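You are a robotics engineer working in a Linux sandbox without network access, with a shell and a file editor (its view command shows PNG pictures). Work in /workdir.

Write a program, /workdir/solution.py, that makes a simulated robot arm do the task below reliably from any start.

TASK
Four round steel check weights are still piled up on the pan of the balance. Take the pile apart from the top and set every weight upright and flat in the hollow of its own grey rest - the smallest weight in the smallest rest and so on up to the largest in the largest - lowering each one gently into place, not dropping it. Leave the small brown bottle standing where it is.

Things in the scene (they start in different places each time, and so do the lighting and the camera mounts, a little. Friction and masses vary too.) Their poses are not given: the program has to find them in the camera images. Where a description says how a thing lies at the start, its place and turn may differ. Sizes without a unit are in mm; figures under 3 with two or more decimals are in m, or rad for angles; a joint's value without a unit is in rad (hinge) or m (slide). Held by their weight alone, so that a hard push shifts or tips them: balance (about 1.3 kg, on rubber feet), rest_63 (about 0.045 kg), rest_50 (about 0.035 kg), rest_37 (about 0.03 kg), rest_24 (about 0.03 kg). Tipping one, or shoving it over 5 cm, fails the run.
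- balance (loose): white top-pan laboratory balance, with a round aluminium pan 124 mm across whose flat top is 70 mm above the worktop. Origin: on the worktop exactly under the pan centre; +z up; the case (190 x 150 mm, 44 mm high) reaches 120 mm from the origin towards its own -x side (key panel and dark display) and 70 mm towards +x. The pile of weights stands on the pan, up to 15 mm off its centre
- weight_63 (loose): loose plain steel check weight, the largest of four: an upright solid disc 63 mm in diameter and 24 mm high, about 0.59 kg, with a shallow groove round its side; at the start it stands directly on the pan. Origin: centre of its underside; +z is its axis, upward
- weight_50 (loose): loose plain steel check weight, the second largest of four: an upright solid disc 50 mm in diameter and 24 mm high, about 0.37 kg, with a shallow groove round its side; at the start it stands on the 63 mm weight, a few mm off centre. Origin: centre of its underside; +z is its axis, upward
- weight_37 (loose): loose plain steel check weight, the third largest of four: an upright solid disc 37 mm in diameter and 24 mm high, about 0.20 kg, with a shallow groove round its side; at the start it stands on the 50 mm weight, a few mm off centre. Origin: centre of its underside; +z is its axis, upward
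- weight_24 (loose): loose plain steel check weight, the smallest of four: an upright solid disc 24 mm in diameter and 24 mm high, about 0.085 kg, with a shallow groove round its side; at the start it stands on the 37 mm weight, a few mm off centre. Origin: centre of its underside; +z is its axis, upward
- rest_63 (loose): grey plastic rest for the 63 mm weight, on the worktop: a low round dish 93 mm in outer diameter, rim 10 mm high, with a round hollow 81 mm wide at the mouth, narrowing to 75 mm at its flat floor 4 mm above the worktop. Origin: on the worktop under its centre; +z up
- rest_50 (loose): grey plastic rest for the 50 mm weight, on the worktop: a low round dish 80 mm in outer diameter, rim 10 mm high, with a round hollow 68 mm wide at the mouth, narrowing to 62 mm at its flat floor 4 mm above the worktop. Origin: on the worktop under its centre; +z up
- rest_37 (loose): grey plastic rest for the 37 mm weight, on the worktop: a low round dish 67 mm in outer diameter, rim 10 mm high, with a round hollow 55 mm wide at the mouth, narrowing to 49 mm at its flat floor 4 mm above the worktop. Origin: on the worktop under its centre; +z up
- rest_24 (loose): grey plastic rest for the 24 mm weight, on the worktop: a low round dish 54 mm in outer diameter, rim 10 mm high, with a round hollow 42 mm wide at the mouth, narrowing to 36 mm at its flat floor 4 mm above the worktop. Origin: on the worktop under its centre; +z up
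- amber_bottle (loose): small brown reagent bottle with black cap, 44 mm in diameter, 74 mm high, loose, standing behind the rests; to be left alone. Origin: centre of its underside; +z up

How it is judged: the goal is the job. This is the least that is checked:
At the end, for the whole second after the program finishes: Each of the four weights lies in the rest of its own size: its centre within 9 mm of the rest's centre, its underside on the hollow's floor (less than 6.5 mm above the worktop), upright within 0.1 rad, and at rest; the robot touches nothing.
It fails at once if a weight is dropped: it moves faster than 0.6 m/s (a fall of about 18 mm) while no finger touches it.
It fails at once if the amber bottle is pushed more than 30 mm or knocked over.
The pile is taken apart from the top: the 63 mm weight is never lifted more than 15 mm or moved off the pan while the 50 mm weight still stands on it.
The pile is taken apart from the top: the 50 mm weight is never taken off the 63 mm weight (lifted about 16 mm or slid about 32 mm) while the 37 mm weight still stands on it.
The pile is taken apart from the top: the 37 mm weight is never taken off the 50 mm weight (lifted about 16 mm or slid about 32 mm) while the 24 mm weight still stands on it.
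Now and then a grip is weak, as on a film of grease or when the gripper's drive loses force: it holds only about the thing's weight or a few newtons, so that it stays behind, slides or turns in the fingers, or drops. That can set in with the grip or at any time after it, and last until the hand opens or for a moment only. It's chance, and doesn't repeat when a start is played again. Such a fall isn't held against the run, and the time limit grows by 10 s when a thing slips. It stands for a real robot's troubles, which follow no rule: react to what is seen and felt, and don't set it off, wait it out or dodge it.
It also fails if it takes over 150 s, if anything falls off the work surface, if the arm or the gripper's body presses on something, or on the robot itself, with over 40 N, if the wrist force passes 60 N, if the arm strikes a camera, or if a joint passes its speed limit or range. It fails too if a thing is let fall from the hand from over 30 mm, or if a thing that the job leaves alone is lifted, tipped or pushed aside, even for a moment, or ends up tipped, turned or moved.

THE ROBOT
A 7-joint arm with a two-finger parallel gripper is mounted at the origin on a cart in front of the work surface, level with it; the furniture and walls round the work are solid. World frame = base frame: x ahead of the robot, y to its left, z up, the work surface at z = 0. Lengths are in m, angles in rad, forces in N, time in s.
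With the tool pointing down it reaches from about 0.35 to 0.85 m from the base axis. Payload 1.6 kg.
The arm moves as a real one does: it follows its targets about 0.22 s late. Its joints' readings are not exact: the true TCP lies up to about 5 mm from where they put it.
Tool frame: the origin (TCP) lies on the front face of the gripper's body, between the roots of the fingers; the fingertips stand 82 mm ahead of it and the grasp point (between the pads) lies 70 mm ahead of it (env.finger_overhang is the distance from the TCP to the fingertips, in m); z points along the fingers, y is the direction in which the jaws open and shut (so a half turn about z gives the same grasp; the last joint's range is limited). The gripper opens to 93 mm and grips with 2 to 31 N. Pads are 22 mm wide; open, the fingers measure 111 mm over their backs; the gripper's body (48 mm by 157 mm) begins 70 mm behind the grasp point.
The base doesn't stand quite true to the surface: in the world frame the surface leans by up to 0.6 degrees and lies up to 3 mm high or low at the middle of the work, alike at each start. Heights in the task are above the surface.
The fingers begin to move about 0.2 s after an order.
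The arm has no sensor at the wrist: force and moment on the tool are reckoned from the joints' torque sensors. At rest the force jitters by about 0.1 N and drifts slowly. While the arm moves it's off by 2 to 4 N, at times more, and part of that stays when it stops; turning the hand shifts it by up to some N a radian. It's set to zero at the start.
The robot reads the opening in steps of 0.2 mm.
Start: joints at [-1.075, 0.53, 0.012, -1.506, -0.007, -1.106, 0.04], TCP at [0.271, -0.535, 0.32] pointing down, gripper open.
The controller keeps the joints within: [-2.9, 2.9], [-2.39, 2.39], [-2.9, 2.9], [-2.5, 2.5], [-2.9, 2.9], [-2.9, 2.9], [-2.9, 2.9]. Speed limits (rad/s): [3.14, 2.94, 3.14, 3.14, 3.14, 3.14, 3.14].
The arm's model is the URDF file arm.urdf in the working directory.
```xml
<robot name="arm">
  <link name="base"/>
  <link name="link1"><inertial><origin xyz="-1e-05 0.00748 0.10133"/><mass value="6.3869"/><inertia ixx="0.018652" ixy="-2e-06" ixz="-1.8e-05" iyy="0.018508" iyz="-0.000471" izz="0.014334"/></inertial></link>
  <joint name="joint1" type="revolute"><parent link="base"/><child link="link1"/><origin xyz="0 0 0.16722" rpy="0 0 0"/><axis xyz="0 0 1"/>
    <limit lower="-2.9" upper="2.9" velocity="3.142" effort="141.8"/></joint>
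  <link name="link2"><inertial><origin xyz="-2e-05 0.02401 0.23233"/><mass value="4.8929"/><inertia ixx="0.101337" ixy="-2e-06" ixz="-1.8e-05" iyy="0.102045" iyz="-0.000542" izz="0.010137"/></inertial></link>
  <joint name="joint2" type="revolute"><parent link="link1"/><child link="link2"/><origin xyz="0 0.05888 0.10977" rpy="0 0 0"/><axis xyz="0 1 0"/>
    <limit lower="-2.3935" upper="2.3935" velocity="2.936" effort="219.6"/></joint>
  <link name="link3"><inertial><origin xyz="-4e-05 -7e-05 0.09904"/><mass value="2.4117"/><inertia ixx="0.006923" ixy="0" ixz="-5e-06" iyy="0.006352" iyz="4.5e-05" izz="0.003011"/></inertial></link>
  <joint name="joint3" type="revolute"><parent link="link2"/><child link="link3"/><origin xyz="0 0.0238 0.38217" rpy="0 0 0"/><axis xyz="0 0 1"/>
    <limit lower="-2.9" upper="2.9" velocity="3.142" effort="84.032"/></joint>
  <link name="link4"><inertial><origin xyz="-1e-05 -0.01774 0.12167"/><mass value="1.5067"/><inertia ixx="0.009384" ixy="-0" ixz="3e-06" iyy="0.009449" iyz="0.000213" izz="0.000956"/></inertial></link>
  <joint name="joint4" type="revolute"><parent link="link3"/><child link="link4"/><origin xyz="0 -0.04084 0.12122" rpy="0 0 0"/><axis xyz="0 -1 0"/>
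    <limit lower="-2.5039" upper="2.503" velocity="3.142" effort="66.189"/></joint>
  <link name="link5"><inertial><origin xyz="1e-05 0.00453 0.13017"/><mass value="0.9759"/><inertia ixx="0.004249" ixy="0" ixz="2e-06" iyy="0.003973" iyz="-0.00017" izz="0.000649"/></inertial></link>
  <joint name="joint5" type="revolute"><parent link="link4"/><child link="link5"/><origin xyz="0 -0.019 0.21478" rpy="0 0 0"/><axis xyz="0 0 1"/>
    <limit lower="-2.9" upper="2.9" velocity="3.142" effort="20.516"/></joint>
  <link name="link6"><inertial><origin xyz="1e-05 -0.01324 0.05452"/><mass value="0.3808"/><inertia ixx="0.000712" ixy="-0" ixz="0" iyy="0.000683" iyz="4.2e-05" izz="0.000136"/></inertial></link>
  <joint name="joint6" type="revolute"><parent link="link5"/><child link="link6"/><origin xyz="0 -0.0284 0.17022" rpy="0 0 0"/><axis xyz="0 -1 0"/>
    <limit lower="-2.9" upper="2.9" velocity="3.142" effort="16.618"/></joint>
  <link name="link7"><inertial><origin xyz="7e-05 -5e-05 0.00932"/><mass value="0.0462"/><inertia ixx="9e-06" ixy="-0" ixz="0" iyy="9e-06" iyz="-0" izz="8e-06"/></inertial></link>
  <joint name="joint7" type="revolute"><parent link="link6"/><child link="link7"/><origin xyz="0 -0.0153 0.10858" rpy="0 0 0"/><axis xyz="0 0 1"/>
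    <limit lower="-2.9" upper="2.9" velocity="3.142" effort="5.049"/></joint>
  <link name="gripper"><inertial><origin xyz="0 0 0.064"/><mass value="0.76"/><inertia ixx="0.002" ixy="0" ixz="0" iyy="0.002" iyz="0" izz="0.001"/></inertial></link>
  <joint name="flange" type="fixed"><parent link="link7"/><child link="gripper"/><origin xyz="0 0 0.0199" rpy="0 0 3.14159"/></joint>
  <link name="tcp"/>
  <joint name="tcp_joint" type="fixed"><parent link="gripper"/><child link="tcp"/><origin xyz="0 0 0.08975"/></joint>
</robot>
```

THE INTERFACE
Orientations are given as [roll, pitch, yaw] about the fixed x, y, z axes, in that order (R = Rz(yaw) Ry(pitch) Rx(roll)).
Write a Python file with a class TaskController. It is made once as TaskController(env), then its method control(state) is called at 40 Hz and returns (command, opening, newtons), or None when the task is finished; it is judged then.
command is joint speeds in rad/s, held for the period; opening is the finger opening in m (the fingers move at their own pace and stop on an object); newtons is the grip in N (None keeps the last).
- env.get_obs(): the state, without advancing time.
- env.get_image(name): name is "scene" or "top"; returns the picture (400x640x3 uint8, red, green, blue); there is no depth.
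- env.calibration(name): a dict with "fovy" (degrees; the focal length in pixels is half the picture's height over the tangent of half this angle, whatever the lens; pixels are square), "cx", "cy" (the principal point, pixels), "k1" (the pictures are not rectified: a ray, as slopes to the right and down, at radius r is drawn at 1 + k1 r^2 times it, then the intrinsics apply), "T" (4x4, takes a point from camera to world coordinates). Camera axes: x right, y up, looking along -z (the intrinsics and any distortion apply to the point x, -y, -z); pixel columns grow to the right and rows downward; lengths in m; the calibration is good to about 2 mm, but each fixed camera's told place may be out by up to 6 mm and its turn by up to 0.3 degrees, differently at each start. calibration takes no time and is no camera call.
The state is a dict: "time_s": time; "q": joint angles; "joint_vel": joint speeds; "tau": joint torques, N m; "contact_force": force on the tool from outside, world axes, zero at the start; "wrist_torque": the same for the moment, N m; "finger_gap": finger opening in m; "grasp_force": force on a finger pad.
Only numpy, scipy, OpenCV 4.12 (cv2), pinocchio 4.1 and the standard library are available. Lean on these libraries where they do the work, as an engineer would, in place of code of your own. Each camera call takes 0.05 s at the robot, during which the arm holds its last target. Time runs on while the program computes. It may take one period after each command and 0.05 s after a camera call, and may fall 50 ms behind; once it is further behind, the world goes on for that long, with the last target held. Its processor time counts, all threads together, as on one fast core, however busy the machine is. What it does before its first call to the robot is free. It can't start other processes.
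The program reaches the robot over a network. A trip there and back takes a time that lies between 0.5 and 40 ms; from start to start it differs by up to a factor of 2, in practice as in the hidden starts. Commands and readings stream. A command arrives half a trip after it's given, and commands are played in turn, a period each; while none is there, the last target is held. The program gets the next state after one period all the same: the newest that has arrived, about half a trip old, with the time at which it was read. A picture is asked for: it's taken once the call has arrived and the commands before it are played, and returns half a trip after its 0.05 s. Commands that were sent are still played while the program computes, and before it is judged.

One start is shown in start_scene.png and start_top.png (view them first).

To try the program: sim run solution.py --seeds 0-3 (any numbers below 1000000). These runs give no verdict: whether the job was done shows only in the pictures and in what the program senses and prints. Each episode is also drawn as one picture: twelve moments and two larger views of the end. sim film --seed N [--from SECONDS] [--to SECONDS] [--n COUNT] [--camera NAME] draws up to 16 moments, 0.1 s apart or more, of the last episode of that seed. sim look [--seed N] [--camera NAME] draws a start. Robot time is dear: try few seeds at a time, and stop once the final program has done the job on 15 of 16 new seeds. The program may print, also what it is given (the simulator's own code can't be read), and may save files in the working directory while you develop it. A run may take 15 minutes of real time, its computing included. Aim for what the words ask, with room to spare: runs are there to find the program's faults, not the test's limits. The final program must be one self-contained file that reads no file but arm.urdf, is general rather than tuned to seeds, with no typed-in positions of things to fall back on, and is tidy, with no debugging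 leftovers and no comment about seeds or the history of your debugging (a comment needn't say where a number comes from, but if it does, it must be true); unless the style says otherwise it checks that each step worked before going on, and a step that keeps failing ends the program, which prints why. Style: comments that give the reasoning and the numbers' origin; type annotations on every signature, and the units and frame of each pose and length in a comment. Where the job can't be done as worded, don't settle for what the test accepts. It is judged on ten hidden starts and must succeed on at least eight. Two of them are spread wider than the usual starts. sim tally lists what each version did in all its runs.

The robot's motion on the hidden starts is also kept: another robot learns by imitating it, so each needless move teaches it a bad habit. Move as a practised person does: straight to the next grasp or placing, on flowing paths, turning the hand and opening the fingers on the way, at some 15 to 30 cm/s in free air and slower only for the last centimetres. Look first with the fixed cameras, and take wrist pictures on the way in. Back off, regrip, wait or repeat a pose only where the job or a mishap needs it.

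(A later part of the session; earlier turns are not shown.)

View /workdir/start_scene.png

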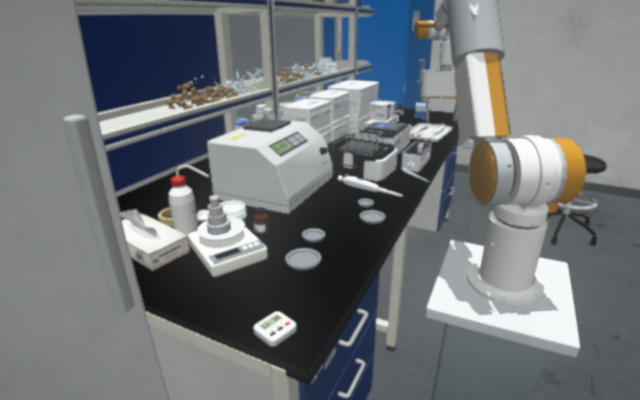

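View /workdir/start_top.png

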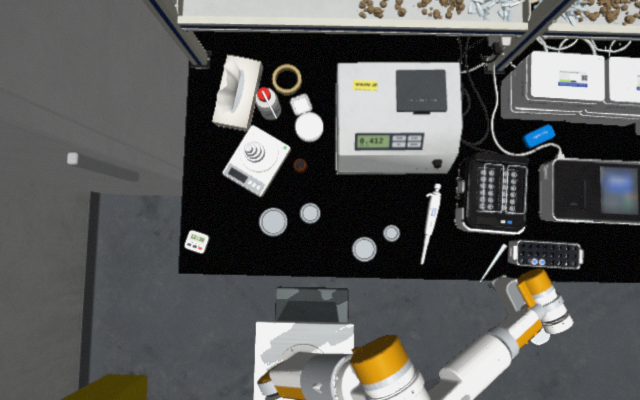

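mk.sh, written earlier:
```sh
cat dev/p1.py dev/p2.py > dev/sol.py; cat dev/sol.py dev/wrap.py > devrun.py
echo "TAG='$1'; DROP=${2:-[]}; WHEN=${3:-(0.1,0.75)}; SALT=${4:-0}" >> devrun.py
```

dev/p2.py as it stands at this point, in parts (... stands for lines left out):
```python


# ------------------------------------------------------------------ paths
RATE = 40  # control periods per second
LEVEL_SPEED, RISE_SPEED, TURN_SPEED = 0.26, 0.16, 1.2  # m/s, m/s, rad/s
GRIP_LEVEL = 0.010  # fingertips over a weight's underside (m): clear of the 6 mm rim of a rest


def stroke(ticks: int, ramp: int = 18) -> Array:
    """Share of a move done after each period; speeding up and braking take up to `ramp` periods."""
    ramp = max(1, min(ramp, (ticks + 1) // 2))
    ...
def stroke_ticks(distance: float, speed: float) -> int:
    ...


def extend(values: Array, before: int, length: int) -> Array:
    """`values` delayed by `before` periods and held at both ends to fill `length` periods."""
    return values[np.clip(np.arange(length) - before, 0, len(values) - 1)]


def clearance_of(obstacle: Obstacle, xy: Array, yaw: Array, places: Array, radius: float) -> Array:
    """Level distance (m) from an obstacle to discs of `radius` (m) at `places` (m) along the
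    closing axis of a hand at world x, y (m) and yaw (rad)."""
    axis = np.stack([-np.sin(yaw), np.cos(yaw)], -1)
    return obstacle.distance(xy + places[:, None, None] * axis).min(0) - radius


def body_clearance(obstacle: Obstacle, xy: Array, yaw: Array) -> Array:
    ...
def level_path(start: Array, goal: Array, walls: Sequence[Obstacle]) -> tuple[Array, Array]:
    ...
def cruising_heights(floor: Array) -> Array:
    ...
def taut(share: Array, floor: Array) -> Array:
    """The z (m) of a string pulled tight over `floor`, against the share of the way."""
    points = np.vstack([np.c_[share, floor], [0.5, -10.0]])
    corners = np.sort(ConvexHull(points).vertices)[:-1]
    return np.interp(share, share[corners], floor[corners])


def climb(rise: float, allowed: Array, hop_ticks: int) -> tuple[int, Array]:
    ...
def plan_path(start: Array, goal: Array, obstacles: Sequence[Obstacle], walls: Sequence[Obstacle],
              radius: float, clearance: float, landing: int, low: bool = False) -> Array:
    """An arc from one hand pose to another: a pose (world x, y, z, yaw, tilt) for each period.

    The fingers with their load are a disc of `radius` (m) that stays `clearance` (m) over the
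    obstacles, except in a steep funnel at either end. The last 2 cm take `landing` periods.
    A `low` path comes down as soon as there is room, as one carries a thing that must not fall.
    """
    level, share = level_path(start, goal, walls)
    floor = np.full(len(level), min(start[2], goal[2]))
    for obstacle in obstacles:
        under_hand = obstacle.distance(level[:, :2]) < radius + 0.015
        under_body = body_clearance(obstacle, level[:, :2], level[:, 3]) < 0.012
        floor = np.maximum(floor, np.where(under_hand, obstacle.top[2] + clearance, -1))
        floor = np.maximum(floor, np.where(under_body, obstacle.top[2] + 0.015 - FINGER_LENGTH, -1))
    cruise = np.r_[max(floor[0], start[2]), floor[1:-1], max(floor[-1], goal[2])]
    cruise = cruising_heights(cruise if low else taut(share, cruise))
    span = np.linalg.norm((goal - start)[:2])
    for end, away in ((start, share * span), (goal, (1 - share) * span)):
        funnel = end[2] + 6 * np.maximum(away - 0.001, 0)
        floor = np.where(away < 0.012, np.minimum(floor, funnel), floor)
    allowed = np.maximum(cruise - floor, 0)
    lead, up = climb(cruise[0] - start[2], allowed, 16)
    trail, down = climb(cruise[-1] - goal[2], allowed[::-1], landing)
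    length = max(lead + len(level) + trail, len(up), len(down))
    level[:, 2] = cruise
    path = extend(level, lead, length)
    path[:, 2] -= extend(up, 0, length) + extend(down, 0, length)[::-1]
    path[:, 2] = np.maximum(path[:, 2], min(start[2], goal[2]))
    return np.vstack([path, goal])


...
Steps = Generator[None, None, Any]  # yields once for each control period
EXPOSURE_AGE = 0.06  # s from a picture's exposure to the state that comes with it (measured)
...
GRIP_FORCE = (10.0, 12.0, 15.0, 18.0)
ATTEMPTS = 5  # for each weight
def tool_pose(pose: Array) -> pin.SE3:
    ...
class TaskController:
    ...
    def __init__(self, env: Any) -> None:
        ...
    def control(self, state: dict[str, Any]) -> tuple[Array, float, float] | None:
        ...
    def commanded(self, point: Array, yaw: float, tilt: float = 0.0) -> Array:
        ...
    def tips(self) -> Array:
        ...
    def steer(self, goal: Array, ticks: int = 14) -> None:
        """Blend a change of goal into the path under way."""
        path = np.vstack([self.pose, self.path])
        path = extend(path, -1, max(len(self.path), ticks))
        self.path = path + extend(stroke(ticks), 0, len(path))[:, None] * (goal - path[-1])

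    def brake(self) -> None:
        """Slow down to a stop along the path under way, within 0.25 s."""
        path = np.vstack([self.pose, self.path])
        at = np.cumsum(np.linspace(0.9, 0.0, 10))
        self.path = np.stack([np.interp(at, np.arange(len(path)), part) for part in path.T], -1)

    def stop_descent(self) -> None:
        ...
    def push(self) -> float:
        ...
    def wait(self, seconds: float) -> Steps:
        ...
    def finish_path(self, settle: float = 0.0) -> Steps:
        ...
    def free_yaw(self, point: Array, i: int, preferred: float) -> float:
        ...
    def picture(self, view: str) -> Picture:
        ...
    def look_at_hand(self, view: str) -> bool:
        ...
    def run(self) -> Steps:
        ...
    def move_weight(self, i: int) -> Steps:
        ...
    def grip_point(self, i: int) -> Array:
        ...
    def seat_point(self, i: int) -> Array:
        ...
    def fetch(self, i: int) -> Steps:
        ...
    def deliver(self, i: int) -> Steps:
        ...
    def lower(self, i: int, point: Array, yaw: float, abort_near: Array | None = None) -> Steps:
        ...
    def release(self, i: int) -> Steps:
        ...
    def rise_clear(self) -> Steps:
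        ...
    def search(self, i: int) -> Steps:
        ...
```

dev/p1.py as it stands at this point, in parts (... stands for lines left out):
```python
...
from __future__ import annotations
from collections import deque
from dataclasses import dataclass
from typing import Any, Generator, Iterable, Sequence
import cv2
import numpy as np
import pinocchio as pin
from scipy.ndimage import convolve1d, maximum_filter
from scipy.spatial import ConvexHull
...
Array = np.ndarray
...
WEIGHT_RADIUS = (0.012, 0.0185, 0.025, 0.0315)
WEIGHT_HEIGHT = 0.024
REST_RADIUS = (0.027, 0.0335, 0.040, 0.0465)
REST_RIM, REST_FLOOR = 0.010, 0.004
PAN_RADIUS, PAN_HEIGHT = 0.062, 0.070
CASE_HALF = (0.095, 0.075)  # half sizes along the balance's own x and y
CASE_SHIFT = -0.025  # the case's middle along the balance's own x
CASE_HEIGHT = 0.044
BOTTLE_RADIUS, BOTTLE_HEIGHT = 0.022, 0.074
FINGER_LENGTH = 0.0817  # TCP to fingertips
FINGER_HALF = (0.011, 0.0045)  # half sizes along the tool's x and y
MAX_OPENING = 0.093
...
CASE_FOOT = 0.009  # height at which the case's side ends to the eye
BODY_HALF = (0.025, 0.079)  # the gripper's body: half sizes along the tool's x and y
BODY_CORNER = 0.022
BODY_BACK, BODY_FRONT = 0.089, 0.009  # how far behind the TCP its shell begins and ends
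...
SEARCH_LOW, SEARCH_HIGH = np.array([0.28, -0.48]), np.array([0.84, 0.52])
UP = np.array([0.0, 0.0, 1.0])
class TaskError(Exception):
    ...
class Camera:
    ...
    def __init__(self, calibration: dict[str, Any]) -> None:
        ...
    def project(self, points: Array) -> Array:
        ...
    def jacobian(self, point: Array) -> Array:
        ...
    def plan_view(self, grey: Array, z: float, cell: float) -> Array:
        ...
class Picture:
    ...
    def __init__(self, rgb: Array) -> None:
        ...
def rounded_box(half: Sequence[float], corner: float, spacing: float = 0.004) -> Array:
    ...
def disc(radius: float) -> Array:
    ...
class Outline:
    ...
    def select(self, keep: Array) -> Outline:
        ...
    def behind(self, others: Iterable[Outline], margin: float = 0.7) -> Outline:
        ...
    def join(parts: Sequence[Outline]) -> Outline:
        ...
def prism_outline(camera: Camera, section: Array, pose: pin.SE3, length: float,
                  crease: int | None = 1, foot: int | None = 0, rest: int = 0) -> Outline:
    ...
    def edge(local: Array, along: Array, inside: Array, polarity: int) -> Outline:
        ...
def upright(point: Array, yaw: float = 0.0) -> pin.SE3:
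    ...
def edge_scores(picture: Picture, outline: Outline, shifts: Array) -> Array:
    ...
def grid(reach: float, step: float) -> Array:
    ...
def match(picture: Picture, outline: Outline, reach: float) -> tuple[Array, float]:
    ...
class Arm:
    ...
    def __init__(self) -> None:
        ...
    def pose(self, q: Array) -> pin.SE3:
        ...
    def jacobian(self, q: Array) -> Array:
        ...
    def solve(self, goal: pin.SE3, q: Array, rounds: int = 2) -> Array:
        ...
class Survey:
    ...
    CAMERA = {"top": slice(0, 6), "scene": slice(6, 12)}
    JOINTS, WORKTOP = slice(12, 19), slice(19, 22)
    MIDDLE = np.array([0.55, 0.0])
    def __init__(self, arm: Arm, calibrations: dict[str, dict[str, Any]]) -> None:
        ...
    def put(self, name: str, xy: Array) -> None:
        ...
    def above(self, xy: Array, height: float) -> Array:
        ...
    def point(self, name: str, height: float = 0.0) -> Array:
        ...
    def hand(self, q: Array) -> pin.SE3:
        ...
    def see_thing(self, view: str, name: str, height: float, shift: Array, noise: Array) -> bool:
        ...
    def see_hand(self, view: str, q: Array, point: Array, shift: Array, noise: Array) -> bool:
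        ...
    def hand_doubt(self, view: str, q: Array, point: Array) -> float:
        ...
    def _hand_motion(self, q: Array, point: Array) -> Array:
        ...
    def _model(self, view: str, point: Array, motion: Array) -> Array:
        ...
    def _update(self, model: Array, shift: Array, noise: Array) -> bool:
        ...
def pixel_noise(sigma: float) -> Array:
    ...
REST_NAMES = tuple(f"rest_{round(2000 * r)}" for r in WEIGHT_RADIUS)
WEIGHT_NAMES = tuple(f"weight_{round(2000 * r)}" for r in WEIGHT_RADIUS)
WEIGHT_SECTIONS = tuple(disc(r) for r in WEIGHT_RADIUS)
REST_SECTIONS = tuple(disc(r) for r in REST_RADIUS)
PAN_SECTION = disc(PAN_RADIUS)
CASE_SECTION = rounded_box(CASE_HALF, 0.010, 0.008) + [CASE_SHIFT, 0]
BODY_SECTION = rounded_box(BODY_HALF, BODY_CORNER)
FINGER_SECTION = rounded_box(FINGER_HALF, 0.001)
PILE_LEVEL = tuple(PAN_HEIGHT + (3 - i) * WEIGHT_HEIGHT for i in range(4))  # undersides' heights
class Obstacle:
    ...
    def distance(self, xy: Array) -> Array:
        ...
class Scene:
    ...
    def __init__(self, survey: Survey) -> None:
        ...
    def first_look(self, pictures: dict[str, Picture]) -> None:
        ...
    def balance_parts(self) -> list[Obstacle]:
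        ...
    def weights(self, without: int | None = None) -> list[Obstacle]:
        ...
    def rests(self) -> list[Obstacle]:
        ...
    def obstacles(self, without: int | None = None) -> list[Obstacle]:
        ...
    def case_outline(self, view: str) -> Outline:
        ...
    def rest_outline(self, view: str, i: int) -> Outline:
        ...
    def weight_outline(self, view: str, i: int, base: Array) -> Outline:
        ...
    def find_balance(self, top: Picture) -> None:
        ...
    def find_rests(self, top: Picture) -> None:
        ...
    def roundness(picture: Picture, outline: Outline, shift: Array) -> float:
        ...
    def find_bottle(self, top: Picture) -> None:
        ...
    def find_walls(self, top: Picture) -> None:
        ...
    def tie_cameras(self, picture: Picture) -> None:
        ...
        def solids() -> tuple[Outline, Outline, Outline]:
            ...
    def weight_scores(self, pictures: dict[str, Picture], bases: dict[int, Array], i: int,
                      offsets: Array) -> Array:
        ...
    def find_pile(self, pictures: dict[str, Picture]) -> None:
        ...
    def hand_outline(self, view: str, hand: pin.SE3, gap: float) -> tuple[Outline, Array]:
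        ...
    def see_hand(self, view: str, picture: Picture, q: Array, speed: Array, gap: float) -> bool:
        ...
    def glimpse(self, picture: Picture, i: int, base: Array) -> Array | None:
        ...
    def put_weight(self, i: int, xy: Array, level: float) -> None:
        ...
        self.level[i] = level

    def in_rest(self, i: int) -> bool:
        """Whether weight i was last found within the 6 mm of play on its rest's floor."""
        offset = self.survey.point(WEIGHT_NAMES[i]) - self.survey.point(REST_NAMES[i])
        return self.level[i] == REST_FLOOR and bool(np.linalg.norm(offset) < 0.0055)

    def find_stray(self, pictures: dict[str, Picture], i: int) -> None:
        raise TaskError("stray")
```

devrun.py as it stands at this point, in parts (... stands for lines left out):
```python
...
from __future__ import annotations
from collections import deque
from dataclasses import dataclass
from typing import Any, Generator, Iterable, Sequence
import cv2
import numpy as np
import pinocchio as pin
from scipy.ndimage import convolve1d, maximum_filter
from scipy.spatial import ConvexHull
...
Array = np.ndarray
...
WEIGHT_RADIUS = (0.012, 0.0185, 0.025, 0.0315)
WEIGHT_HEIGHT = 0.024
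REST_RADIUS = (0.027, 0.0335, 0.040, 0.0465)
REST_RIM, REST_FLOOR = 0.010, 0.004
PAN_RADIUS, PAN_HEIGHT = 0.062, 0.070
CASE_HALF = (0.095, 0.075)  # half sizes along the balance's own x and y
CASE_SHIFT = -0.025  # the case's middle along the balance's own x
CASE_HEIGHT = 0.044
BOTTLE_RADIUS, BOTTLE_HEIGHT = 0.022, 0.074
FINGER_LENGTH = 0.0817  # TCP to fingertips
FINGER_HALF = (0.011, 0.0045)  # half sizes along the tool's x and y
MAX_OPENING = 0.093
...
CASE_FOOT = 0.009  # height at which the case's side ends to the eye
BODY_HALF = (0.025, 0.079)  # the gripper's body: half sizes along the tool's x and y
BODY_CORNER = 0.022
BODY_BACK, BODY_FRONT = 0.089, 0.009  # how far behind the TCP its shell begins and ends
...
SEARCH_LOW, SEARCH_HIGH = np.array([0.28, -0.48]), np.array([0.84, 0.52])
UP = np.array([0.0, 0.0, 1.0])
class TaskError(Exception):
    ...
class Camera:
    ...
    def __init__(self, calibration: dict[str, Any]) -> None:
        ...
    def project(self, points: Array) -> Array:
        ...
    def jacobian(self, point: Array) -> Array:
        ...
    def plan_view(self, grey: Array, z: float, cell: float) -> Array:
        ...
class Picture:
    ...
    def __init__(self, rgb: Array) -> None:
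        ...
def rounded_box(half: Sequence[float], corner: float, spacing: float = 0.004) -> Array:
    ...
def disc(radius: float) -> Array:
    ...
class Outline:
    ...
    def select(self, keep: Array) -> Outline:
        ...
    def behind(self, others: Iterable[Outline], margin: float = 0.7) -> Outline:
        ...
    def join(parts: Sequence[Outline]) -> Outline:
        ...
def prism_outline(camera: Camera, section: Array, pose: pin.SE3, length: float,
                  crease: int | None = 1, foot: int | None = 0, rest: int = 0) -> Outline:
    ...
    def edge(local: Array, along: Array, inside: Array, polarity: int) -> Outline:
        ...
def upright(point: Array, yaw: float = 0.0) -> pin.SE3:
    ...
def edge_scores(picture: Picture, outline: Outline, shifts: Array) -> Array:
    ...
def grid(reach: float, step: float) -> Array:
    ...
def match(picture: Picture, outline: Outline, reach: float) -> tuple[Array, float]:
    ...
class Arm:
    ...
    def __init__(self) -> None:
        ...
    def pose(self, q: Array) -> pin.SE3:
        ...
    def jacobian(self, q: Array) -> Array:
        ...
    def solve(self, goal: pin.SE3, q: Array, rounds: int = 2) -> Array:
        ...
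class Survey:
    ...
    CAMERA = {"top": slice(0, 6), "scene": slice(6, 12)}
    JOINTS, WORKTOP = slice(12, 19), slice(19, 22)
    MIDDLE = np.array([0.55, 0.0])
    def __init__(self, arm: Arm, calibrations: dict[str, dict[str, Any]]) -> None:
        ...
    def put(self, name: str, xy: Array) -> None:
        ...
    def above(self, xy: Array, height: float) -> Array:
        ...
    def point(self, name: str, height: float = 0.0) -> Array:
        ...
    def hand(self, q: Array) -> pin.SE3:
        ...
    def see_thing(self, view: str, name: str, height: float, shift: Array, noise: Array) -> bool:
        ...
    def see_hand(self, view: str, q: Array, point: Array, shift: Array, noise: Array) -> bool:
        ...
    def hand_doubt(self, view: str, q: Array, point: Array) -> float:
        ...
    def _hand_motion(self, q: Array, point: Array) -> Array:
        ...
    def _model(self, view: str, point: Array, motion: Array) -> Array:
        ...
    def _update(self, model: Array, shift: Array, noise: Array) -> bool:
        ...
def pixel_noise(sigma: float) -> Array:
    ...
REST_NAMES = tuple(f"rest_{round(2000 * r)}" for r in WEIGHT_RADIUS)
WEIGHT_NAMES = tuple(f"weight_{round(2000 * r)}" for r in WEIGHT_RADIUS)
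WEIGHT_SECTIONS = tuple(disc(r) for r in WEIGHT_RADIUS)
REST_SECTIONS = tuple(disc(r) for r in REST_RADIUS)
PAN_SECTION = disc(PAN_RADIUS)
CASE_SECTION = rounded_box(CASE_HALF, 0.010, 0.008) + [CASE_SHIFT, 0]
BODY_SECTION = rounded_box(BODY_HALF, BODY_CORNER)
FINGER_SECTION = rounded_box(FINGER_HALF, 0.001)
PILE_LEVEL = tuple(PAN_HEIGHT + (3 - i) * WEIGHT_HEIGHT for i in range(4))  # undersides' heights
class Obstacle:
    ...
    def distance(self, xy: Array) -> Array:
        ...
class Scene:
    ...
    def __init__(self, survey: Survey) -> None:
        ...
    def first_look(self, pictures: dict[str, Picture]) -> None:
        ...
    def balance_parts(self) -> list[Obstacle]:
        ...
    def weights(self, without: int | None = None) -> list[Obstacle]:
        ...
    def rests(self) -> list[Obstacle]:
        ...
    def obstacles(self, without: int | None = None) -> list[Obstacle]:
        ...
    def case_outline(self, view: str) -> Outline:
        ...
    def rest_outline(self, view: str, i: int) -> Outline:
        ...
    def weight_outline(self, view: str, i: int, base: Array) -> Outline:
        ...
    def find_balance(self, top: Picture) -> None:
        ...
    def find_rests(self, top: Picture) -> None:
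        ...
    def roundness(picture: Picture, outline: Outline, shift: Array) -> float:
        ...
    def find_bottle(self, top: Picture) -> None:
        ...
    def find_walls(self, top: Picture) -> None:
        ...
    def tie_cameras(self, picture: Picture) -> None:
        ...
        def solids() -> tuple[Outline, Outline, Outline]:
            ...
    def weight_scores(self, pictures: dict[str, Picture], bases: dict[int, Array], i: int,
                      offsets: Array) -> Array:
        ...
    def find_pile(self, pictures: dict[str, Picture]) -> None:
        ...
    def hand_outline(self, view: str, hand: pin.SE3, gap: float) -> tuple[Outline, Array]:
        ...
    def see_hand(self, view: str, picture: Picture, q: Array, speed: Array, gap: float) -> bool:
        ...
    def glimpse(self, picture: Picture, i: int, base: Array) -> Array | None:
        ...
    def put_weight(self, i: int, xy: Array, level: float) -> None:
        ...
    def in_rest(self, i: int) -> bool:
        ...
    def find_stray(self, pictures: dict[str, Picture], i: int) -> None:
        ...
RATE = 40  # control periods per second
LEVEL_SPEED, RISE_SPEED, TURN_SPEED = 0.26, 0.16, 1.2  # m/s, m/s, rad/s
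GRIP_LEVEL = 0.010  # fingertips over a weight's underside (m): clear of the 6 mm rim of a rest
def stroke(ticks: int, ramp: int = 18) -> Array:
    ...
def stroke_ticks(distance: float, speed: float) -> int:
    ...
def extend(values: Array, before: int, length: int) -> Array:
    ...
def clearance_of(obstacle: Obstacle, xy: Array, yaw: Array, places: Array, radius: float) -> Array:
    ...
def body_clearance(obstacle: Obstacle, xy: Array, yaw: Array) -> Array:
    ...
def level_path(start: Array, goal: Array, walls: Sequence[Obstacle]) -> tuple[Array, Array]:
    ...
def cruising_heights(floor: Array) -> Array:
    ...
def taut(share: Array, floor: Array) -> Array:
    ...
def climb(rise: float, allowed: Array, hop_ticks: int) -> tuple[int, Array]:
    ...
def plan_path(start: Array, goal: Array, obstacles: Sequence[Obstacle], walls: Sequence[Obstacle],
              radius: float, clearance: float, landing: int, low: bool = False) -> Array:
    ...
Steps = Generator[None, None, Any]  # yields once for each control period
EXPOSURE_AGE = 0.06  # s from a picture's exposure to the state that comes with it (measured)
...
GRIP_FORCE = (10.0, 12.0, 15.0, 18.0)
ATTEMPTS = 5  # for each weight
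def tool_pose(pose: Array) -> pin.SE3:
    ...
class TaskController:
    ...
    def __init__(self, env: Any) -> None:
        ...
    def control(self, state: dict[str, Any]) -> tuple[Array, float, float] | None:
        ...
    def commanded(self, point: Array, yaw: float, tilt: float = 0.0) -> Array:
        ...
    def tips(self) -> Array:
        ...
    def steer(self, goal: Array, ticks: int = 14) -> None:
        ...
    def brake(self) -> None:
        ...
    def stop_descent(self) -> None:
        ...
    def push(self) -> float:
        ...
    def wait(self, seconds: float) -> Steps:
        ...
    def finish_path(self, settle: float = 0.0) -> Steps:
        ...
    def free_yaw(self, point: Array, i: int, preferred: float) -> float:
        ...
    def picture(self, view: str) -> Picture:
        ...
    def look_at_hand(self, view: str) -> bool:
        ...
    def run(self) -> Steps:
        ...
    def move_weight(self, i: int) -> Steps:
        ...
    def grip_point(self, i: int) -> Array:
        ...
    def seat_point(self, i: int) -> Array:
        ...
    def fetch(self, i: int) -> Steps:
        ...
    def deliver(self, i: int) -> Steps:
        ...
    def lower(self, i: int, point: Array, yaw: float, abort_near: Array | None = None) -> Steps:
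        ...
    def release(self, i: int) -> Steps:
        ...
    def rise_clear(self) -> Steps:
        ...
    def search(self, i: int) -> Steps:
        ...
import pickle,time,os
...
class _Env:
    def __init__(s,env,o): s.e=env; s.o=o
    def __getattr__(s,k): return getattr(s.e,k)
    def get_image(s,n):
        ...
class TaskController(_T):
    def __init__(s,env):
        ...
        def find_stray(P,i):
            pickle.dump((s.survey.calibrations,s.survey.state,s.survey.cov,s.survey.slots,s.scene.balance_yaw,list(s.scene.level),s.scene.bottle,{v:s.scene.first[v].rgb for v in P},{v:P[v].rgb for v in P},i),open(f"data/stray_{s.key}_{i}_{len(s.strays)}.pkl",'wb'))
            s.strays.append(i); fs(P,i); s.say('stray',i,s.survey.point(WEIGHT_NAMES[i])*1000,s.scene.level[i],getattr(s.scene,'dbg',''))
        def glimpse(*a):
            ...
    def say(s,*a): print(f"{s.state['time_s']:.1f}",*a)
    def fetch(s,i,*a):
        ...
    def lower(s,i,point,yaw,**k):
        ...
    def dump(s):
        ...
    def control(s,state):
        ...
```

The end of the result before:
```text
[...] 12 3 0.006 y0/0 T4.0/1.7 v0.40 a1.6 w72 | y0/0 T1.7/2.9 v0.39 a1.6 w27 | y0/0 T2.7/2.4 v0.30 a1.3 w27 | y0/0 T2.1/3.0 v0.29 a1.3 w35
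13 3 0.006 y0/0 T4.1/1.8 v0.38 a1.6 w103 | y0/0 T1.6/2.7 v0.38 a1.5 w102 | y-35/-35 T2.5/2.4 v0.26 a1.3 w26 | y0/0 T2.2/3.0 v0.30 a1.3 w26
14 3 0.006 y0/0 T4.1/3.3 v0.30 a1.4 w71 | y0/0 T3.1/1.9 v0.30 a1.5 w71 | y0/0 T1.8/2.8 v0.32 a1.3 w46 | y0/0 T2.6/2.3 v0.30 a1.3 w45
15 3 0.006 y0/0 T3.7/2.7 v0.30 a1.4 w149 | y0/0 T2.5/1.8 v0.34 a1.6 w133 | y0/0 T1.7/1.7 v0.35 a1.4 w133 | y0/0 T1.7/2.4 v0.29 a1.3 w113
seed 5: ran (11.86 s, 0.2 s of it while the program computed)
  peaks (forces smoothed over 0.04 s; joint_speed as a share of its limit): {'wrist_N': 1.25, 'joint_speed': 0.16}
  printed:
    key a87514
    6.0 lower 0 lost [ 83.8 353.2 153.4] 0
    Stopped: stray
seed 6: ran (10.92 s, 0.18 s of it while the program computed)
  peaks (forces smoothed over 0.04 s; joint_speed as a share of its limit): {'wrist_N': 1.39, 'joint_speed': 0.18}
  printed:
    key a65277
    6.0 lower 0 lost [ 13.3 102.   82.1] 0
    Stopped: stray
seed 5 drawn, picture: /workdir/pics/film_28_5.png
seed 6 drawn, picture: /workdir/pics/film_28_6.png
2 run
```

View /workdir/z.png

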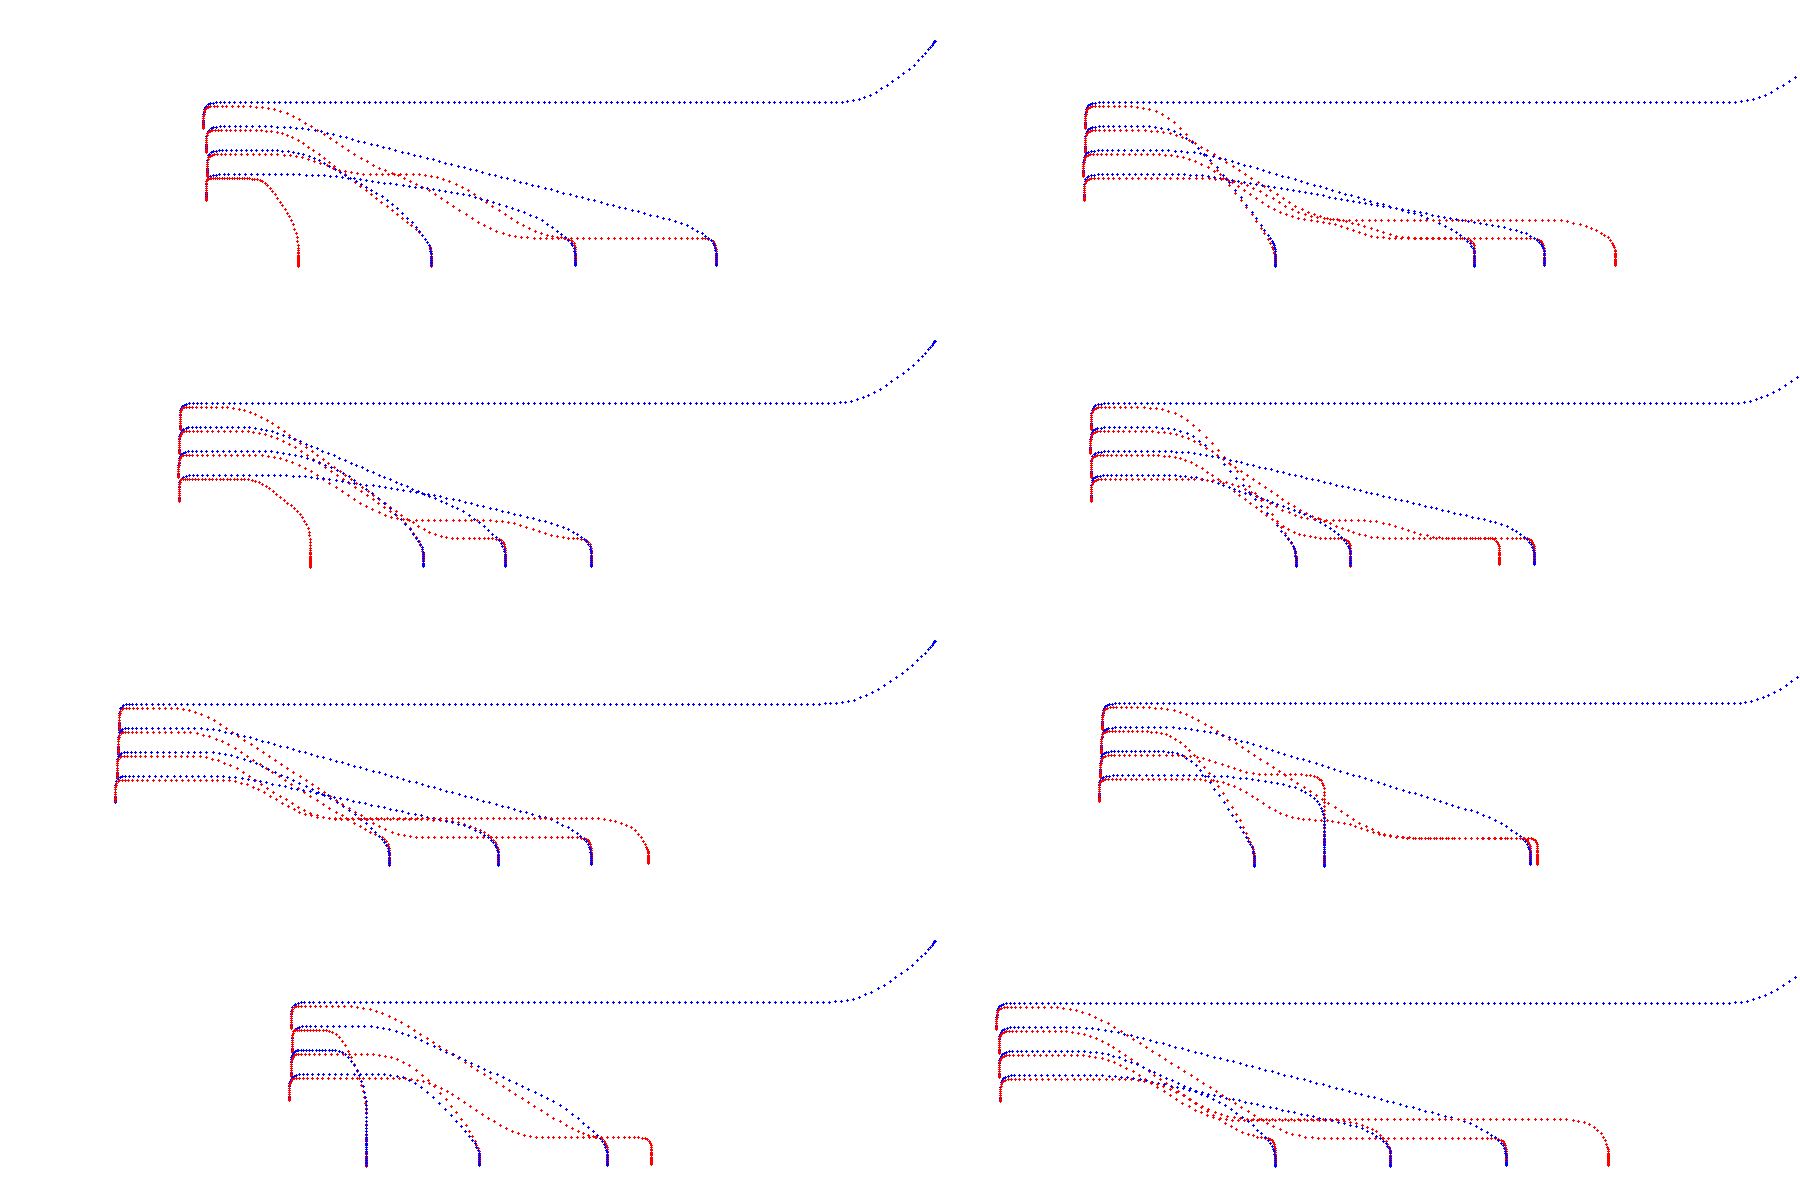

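```bash
cd /workdir; python3 - <<'E'
s=open('dev/p2.py').read()
s=s.replace("[0.5, -10.0]])","[share[0], -10.0], [share[-1], -10.0]])").replace("vertices)[:-1]","vertices)[:-2]")
s=s.replace('''    return np.vstack([path, goal])
''','''    path = np.vstack([start, path, goal])
    # Where level and upright strokes add up to more than the top speed, take longer.
    haste = max(1.0, np.linalg.norm(np.diff(path[:, :3], axis=0), axis=1).max() * RATE / TOP_SPEED)
    return resample(path, np.linspace(0, len(path) - 1, round(haste * len(path)))[1:])
''')
s=s.replace('''        path = np.vstack([self.pose, self.path])
        at = np.cumsum(np.linspace(0.9, 0.0, 10))
        self.path = np.stack([np.interp(at, np.arange(len(path)), part) for part in path.T], -1)
''','''        self.path = resample(np.vstack([self.pose, self.path]), np.cumsum(np.linspace(0.9, 0.0, 10)))
''')
s=s.replace('''def clearance_of''','''def resample(path: Array, at: Array) -> Array:
    """The poses of a path at fractional periods."""
    return np.stack([np.interp(at, np.arange(len(path)), part) for part in path.T], -1)


def clearance_of''',1)
s=s.replace("LEVEL_SPEED, RISE_SPEED, TURN_SPEED = 0.26, 0.16, 1.2  # m/s, m/s, rad/s","LEVEL_SPEED, RISE_SPEED, TOP_SPEED = 0.26, 0.16, 0.32  # m/s\nTURN_SPEED = 1.2  # rad/s")
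open('dev/p2.py','w').write(s)
s=open('dev/p1.py').read()
s=s[:s.index('    def find_stray')]+'''    def find_stray(self, pictures: dict[str, Picture], i: int) -> None:
        self.put_weight(i, np.array([0.3, -0.45]), 0.0)
        self.skip = i
'''
open('dev/p1.py','w').write(s)
E
sh mk.sh b [0,1,2,3] "(0.12,0.7)"; cat >> devrun.py <<'E'
Scene.in_rest=lambda s,i: getattr(s,'skip',-1)==i
E
sim run devrun.py --seeds 10-15 | grep -v peaks
cat > dev/t8.py <<'E'
import sys,pickle,glob,cv2,numpy as np
fs=sorted(glob.glob('data/stray_'+sys.argv[1]+'*'))
L=[]
for f in fs:
    D=pickle.load(open(f,'rb')); t=cv2.resize(D[8]['top'][110:290,190:430,::-1],None,fx=2,fy=2,interpolation=cv2.INTER_CUBIC); cv2.putText(t,f[11:-4],(5,350),0,.6,(0,255,0)); L.append(t)
while len(L)%4: L.append(L[0]*0)
cv2.imwrite('m_top.png',np.vstack([np.hstack(L[i:i+4]) for i in range(0,len(L),4)]))
E
python3 dev/t8.py ''
```

View /workdir/m_top.png

```text
seed 10: ran (43.31 s, 0.22 s of it while the program computed)
  printed:
    key b13480
    6.3 lower 0 lost [100.3 470.5 149.4] 0
    10.8 stray 0 [ 300.  -450.    -1.3] 0.0 
    16.7 lower 1 lost [ 33.6 275.6  85.5] 0
    20.9 stray 1 [ 300.  -450.    -1.6] 0.0 
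    26.6 lower 2 lost [-37.2 140.3 102.9] 0
    31.3 stray 2 [ 300.  -450.    -1.6] 0.0 
    36.9 lower 3 lost [ 85.2 243.6  90. ] 0
    41.4 stray 3 [ 300.  -450.    -1.5] 0.0 
seed 11: ran (39.9 s, 0.19 s of it while the program computed)
  printed:
    key b97844
    5.6 lower 0 lost [-81.2  67.2 156.8] 0
    10.0 stray 0 [ 300.  -450.    -0.2] 0.0 
    15.8 lower 1 lost [ 0.3 13.2 28.2] 0
    17.0 glimpse False (np.float64(1.3239277157096059), array([10.5, 12.6]))
    19.6 stray 1 [ 300.  -450.    -0.1] 0.0 (np.float64(1.3239277157096059), array([10.5, 12.6]))
    24.7 lower 2 lost [-25.   66.9  86.5] 0
    28.8 stray 2 [ 300.  -450.     0.2] 0.0 (np.float64(1.3239277157096059), array([10.5, 12.6]))
    33.3 lower 3 lost [-97.9 390.7  85.5] 0
    34.3 glimpse False (np.float64(3.022124015400277), array([  7.7, -14. ]))
    38.0 stray 3 [ 300.  -450.     0.4] 0.0 (np.float64(3.022124015400277), array([  7.7, -14. ]))
seed 12: ran (43.32 s, 0.25 s of it while the program computed)
  printed:
    key b33293
    6.7 lower 0 lost [18.4 16.  57.8] 0
    11.5 stray 0 [ 300.  -450.     1.1] 0.0 
    17.9 lower 1 lost [ 33.2 115.3  30.2] 0
    21.5 stray 1 [ 300.  -450.     1.1] 0.0 
    27.4 lower 2 lost [ 50.  112.2  87.5] 0
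    31.4 stray 2 [ 300.  -450.     0.7] 0.0 
    37.5 lower 3 lost [130.6 214.6  30.8] 0
    41.4 stray 3 [ 300.  -450.     0.5] 0.0 
seed 13: stopped at 7.33 s: the force at the wrist passed 60 N (7.33 s, 0.2 s of it while the program computed)
  printed:
    key b25902
    7.2 lower 0 lost [ 2.   1.3 17.3] 0
seed 14: ran (43.94 s, 0.18 s of it while the program computed)
  printed:
    key b86121
    6.3 lower 0 lost [159.7 477.4 153.8] 0
    10.9 stray 0 [ 300.  -450.    -1.2] 0.0 
    16.6 lower 1 lost [ 87.1  67.8 105.9] 0
    21.1 stray 1 [ 300.  -450.    -1.2] 0.0 
    27.9 lower 2 lost [12.2 45.1 31.3] 0
    31.8 stray 2 [ 300.  -450.    -1.4] 0.0 
    37.0 lower 3 lost [104.3 274.7  89.9] 0
    37.8 glimpse False (np.float64(1.144096836813345), array([-13.3,   2.8]))
    42.0 stray 3 [ 300.  -450.    -1.7] 0.0 (np.float64(1.144096836813345), array([-13.3,   2.8]))
seed 15: ran (41.08 s, 0.19 s of it while the program computed)
  printed:
    key b23777
    6.3 lower 0 lost [ 94.1 233.9  97.6] 0
    10.1 stray 0 [ 300.  -450.    -2.2] 0.0 
    15.8 lower 1 lost [10.6 27.1 59.7] 0
    20.2 stray 1 [ 300.  -450.    -2.1] 0.0 
    25.2 lower 2 lost [ 73.2  72.4 114.3] 0
    29.7 stray 2 [ 300.  -450.    -2.2] 0.0 
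    35.2 lower 3 lost [ 32.4 158.2  54.6] 0
    39.2 stray 3 [ 300.  -450.    -2.2] 0.0 
seed 10 drawn, picture: /workdir/pics/film_34_10.png
seed 11 drawn, picture: /workdir/pics/film_34_11.png
seed 12 drawn, picture: /workdir/pics/film_34_12.png
seed 13 drawn, picture: /workdir/pics/film_34_13.png
seed 14 drawn, picture: /workdir/pics/film_34_14.png
seed 15 drawn, picture: /workdir/pics/film_34_15.png
6 run
```

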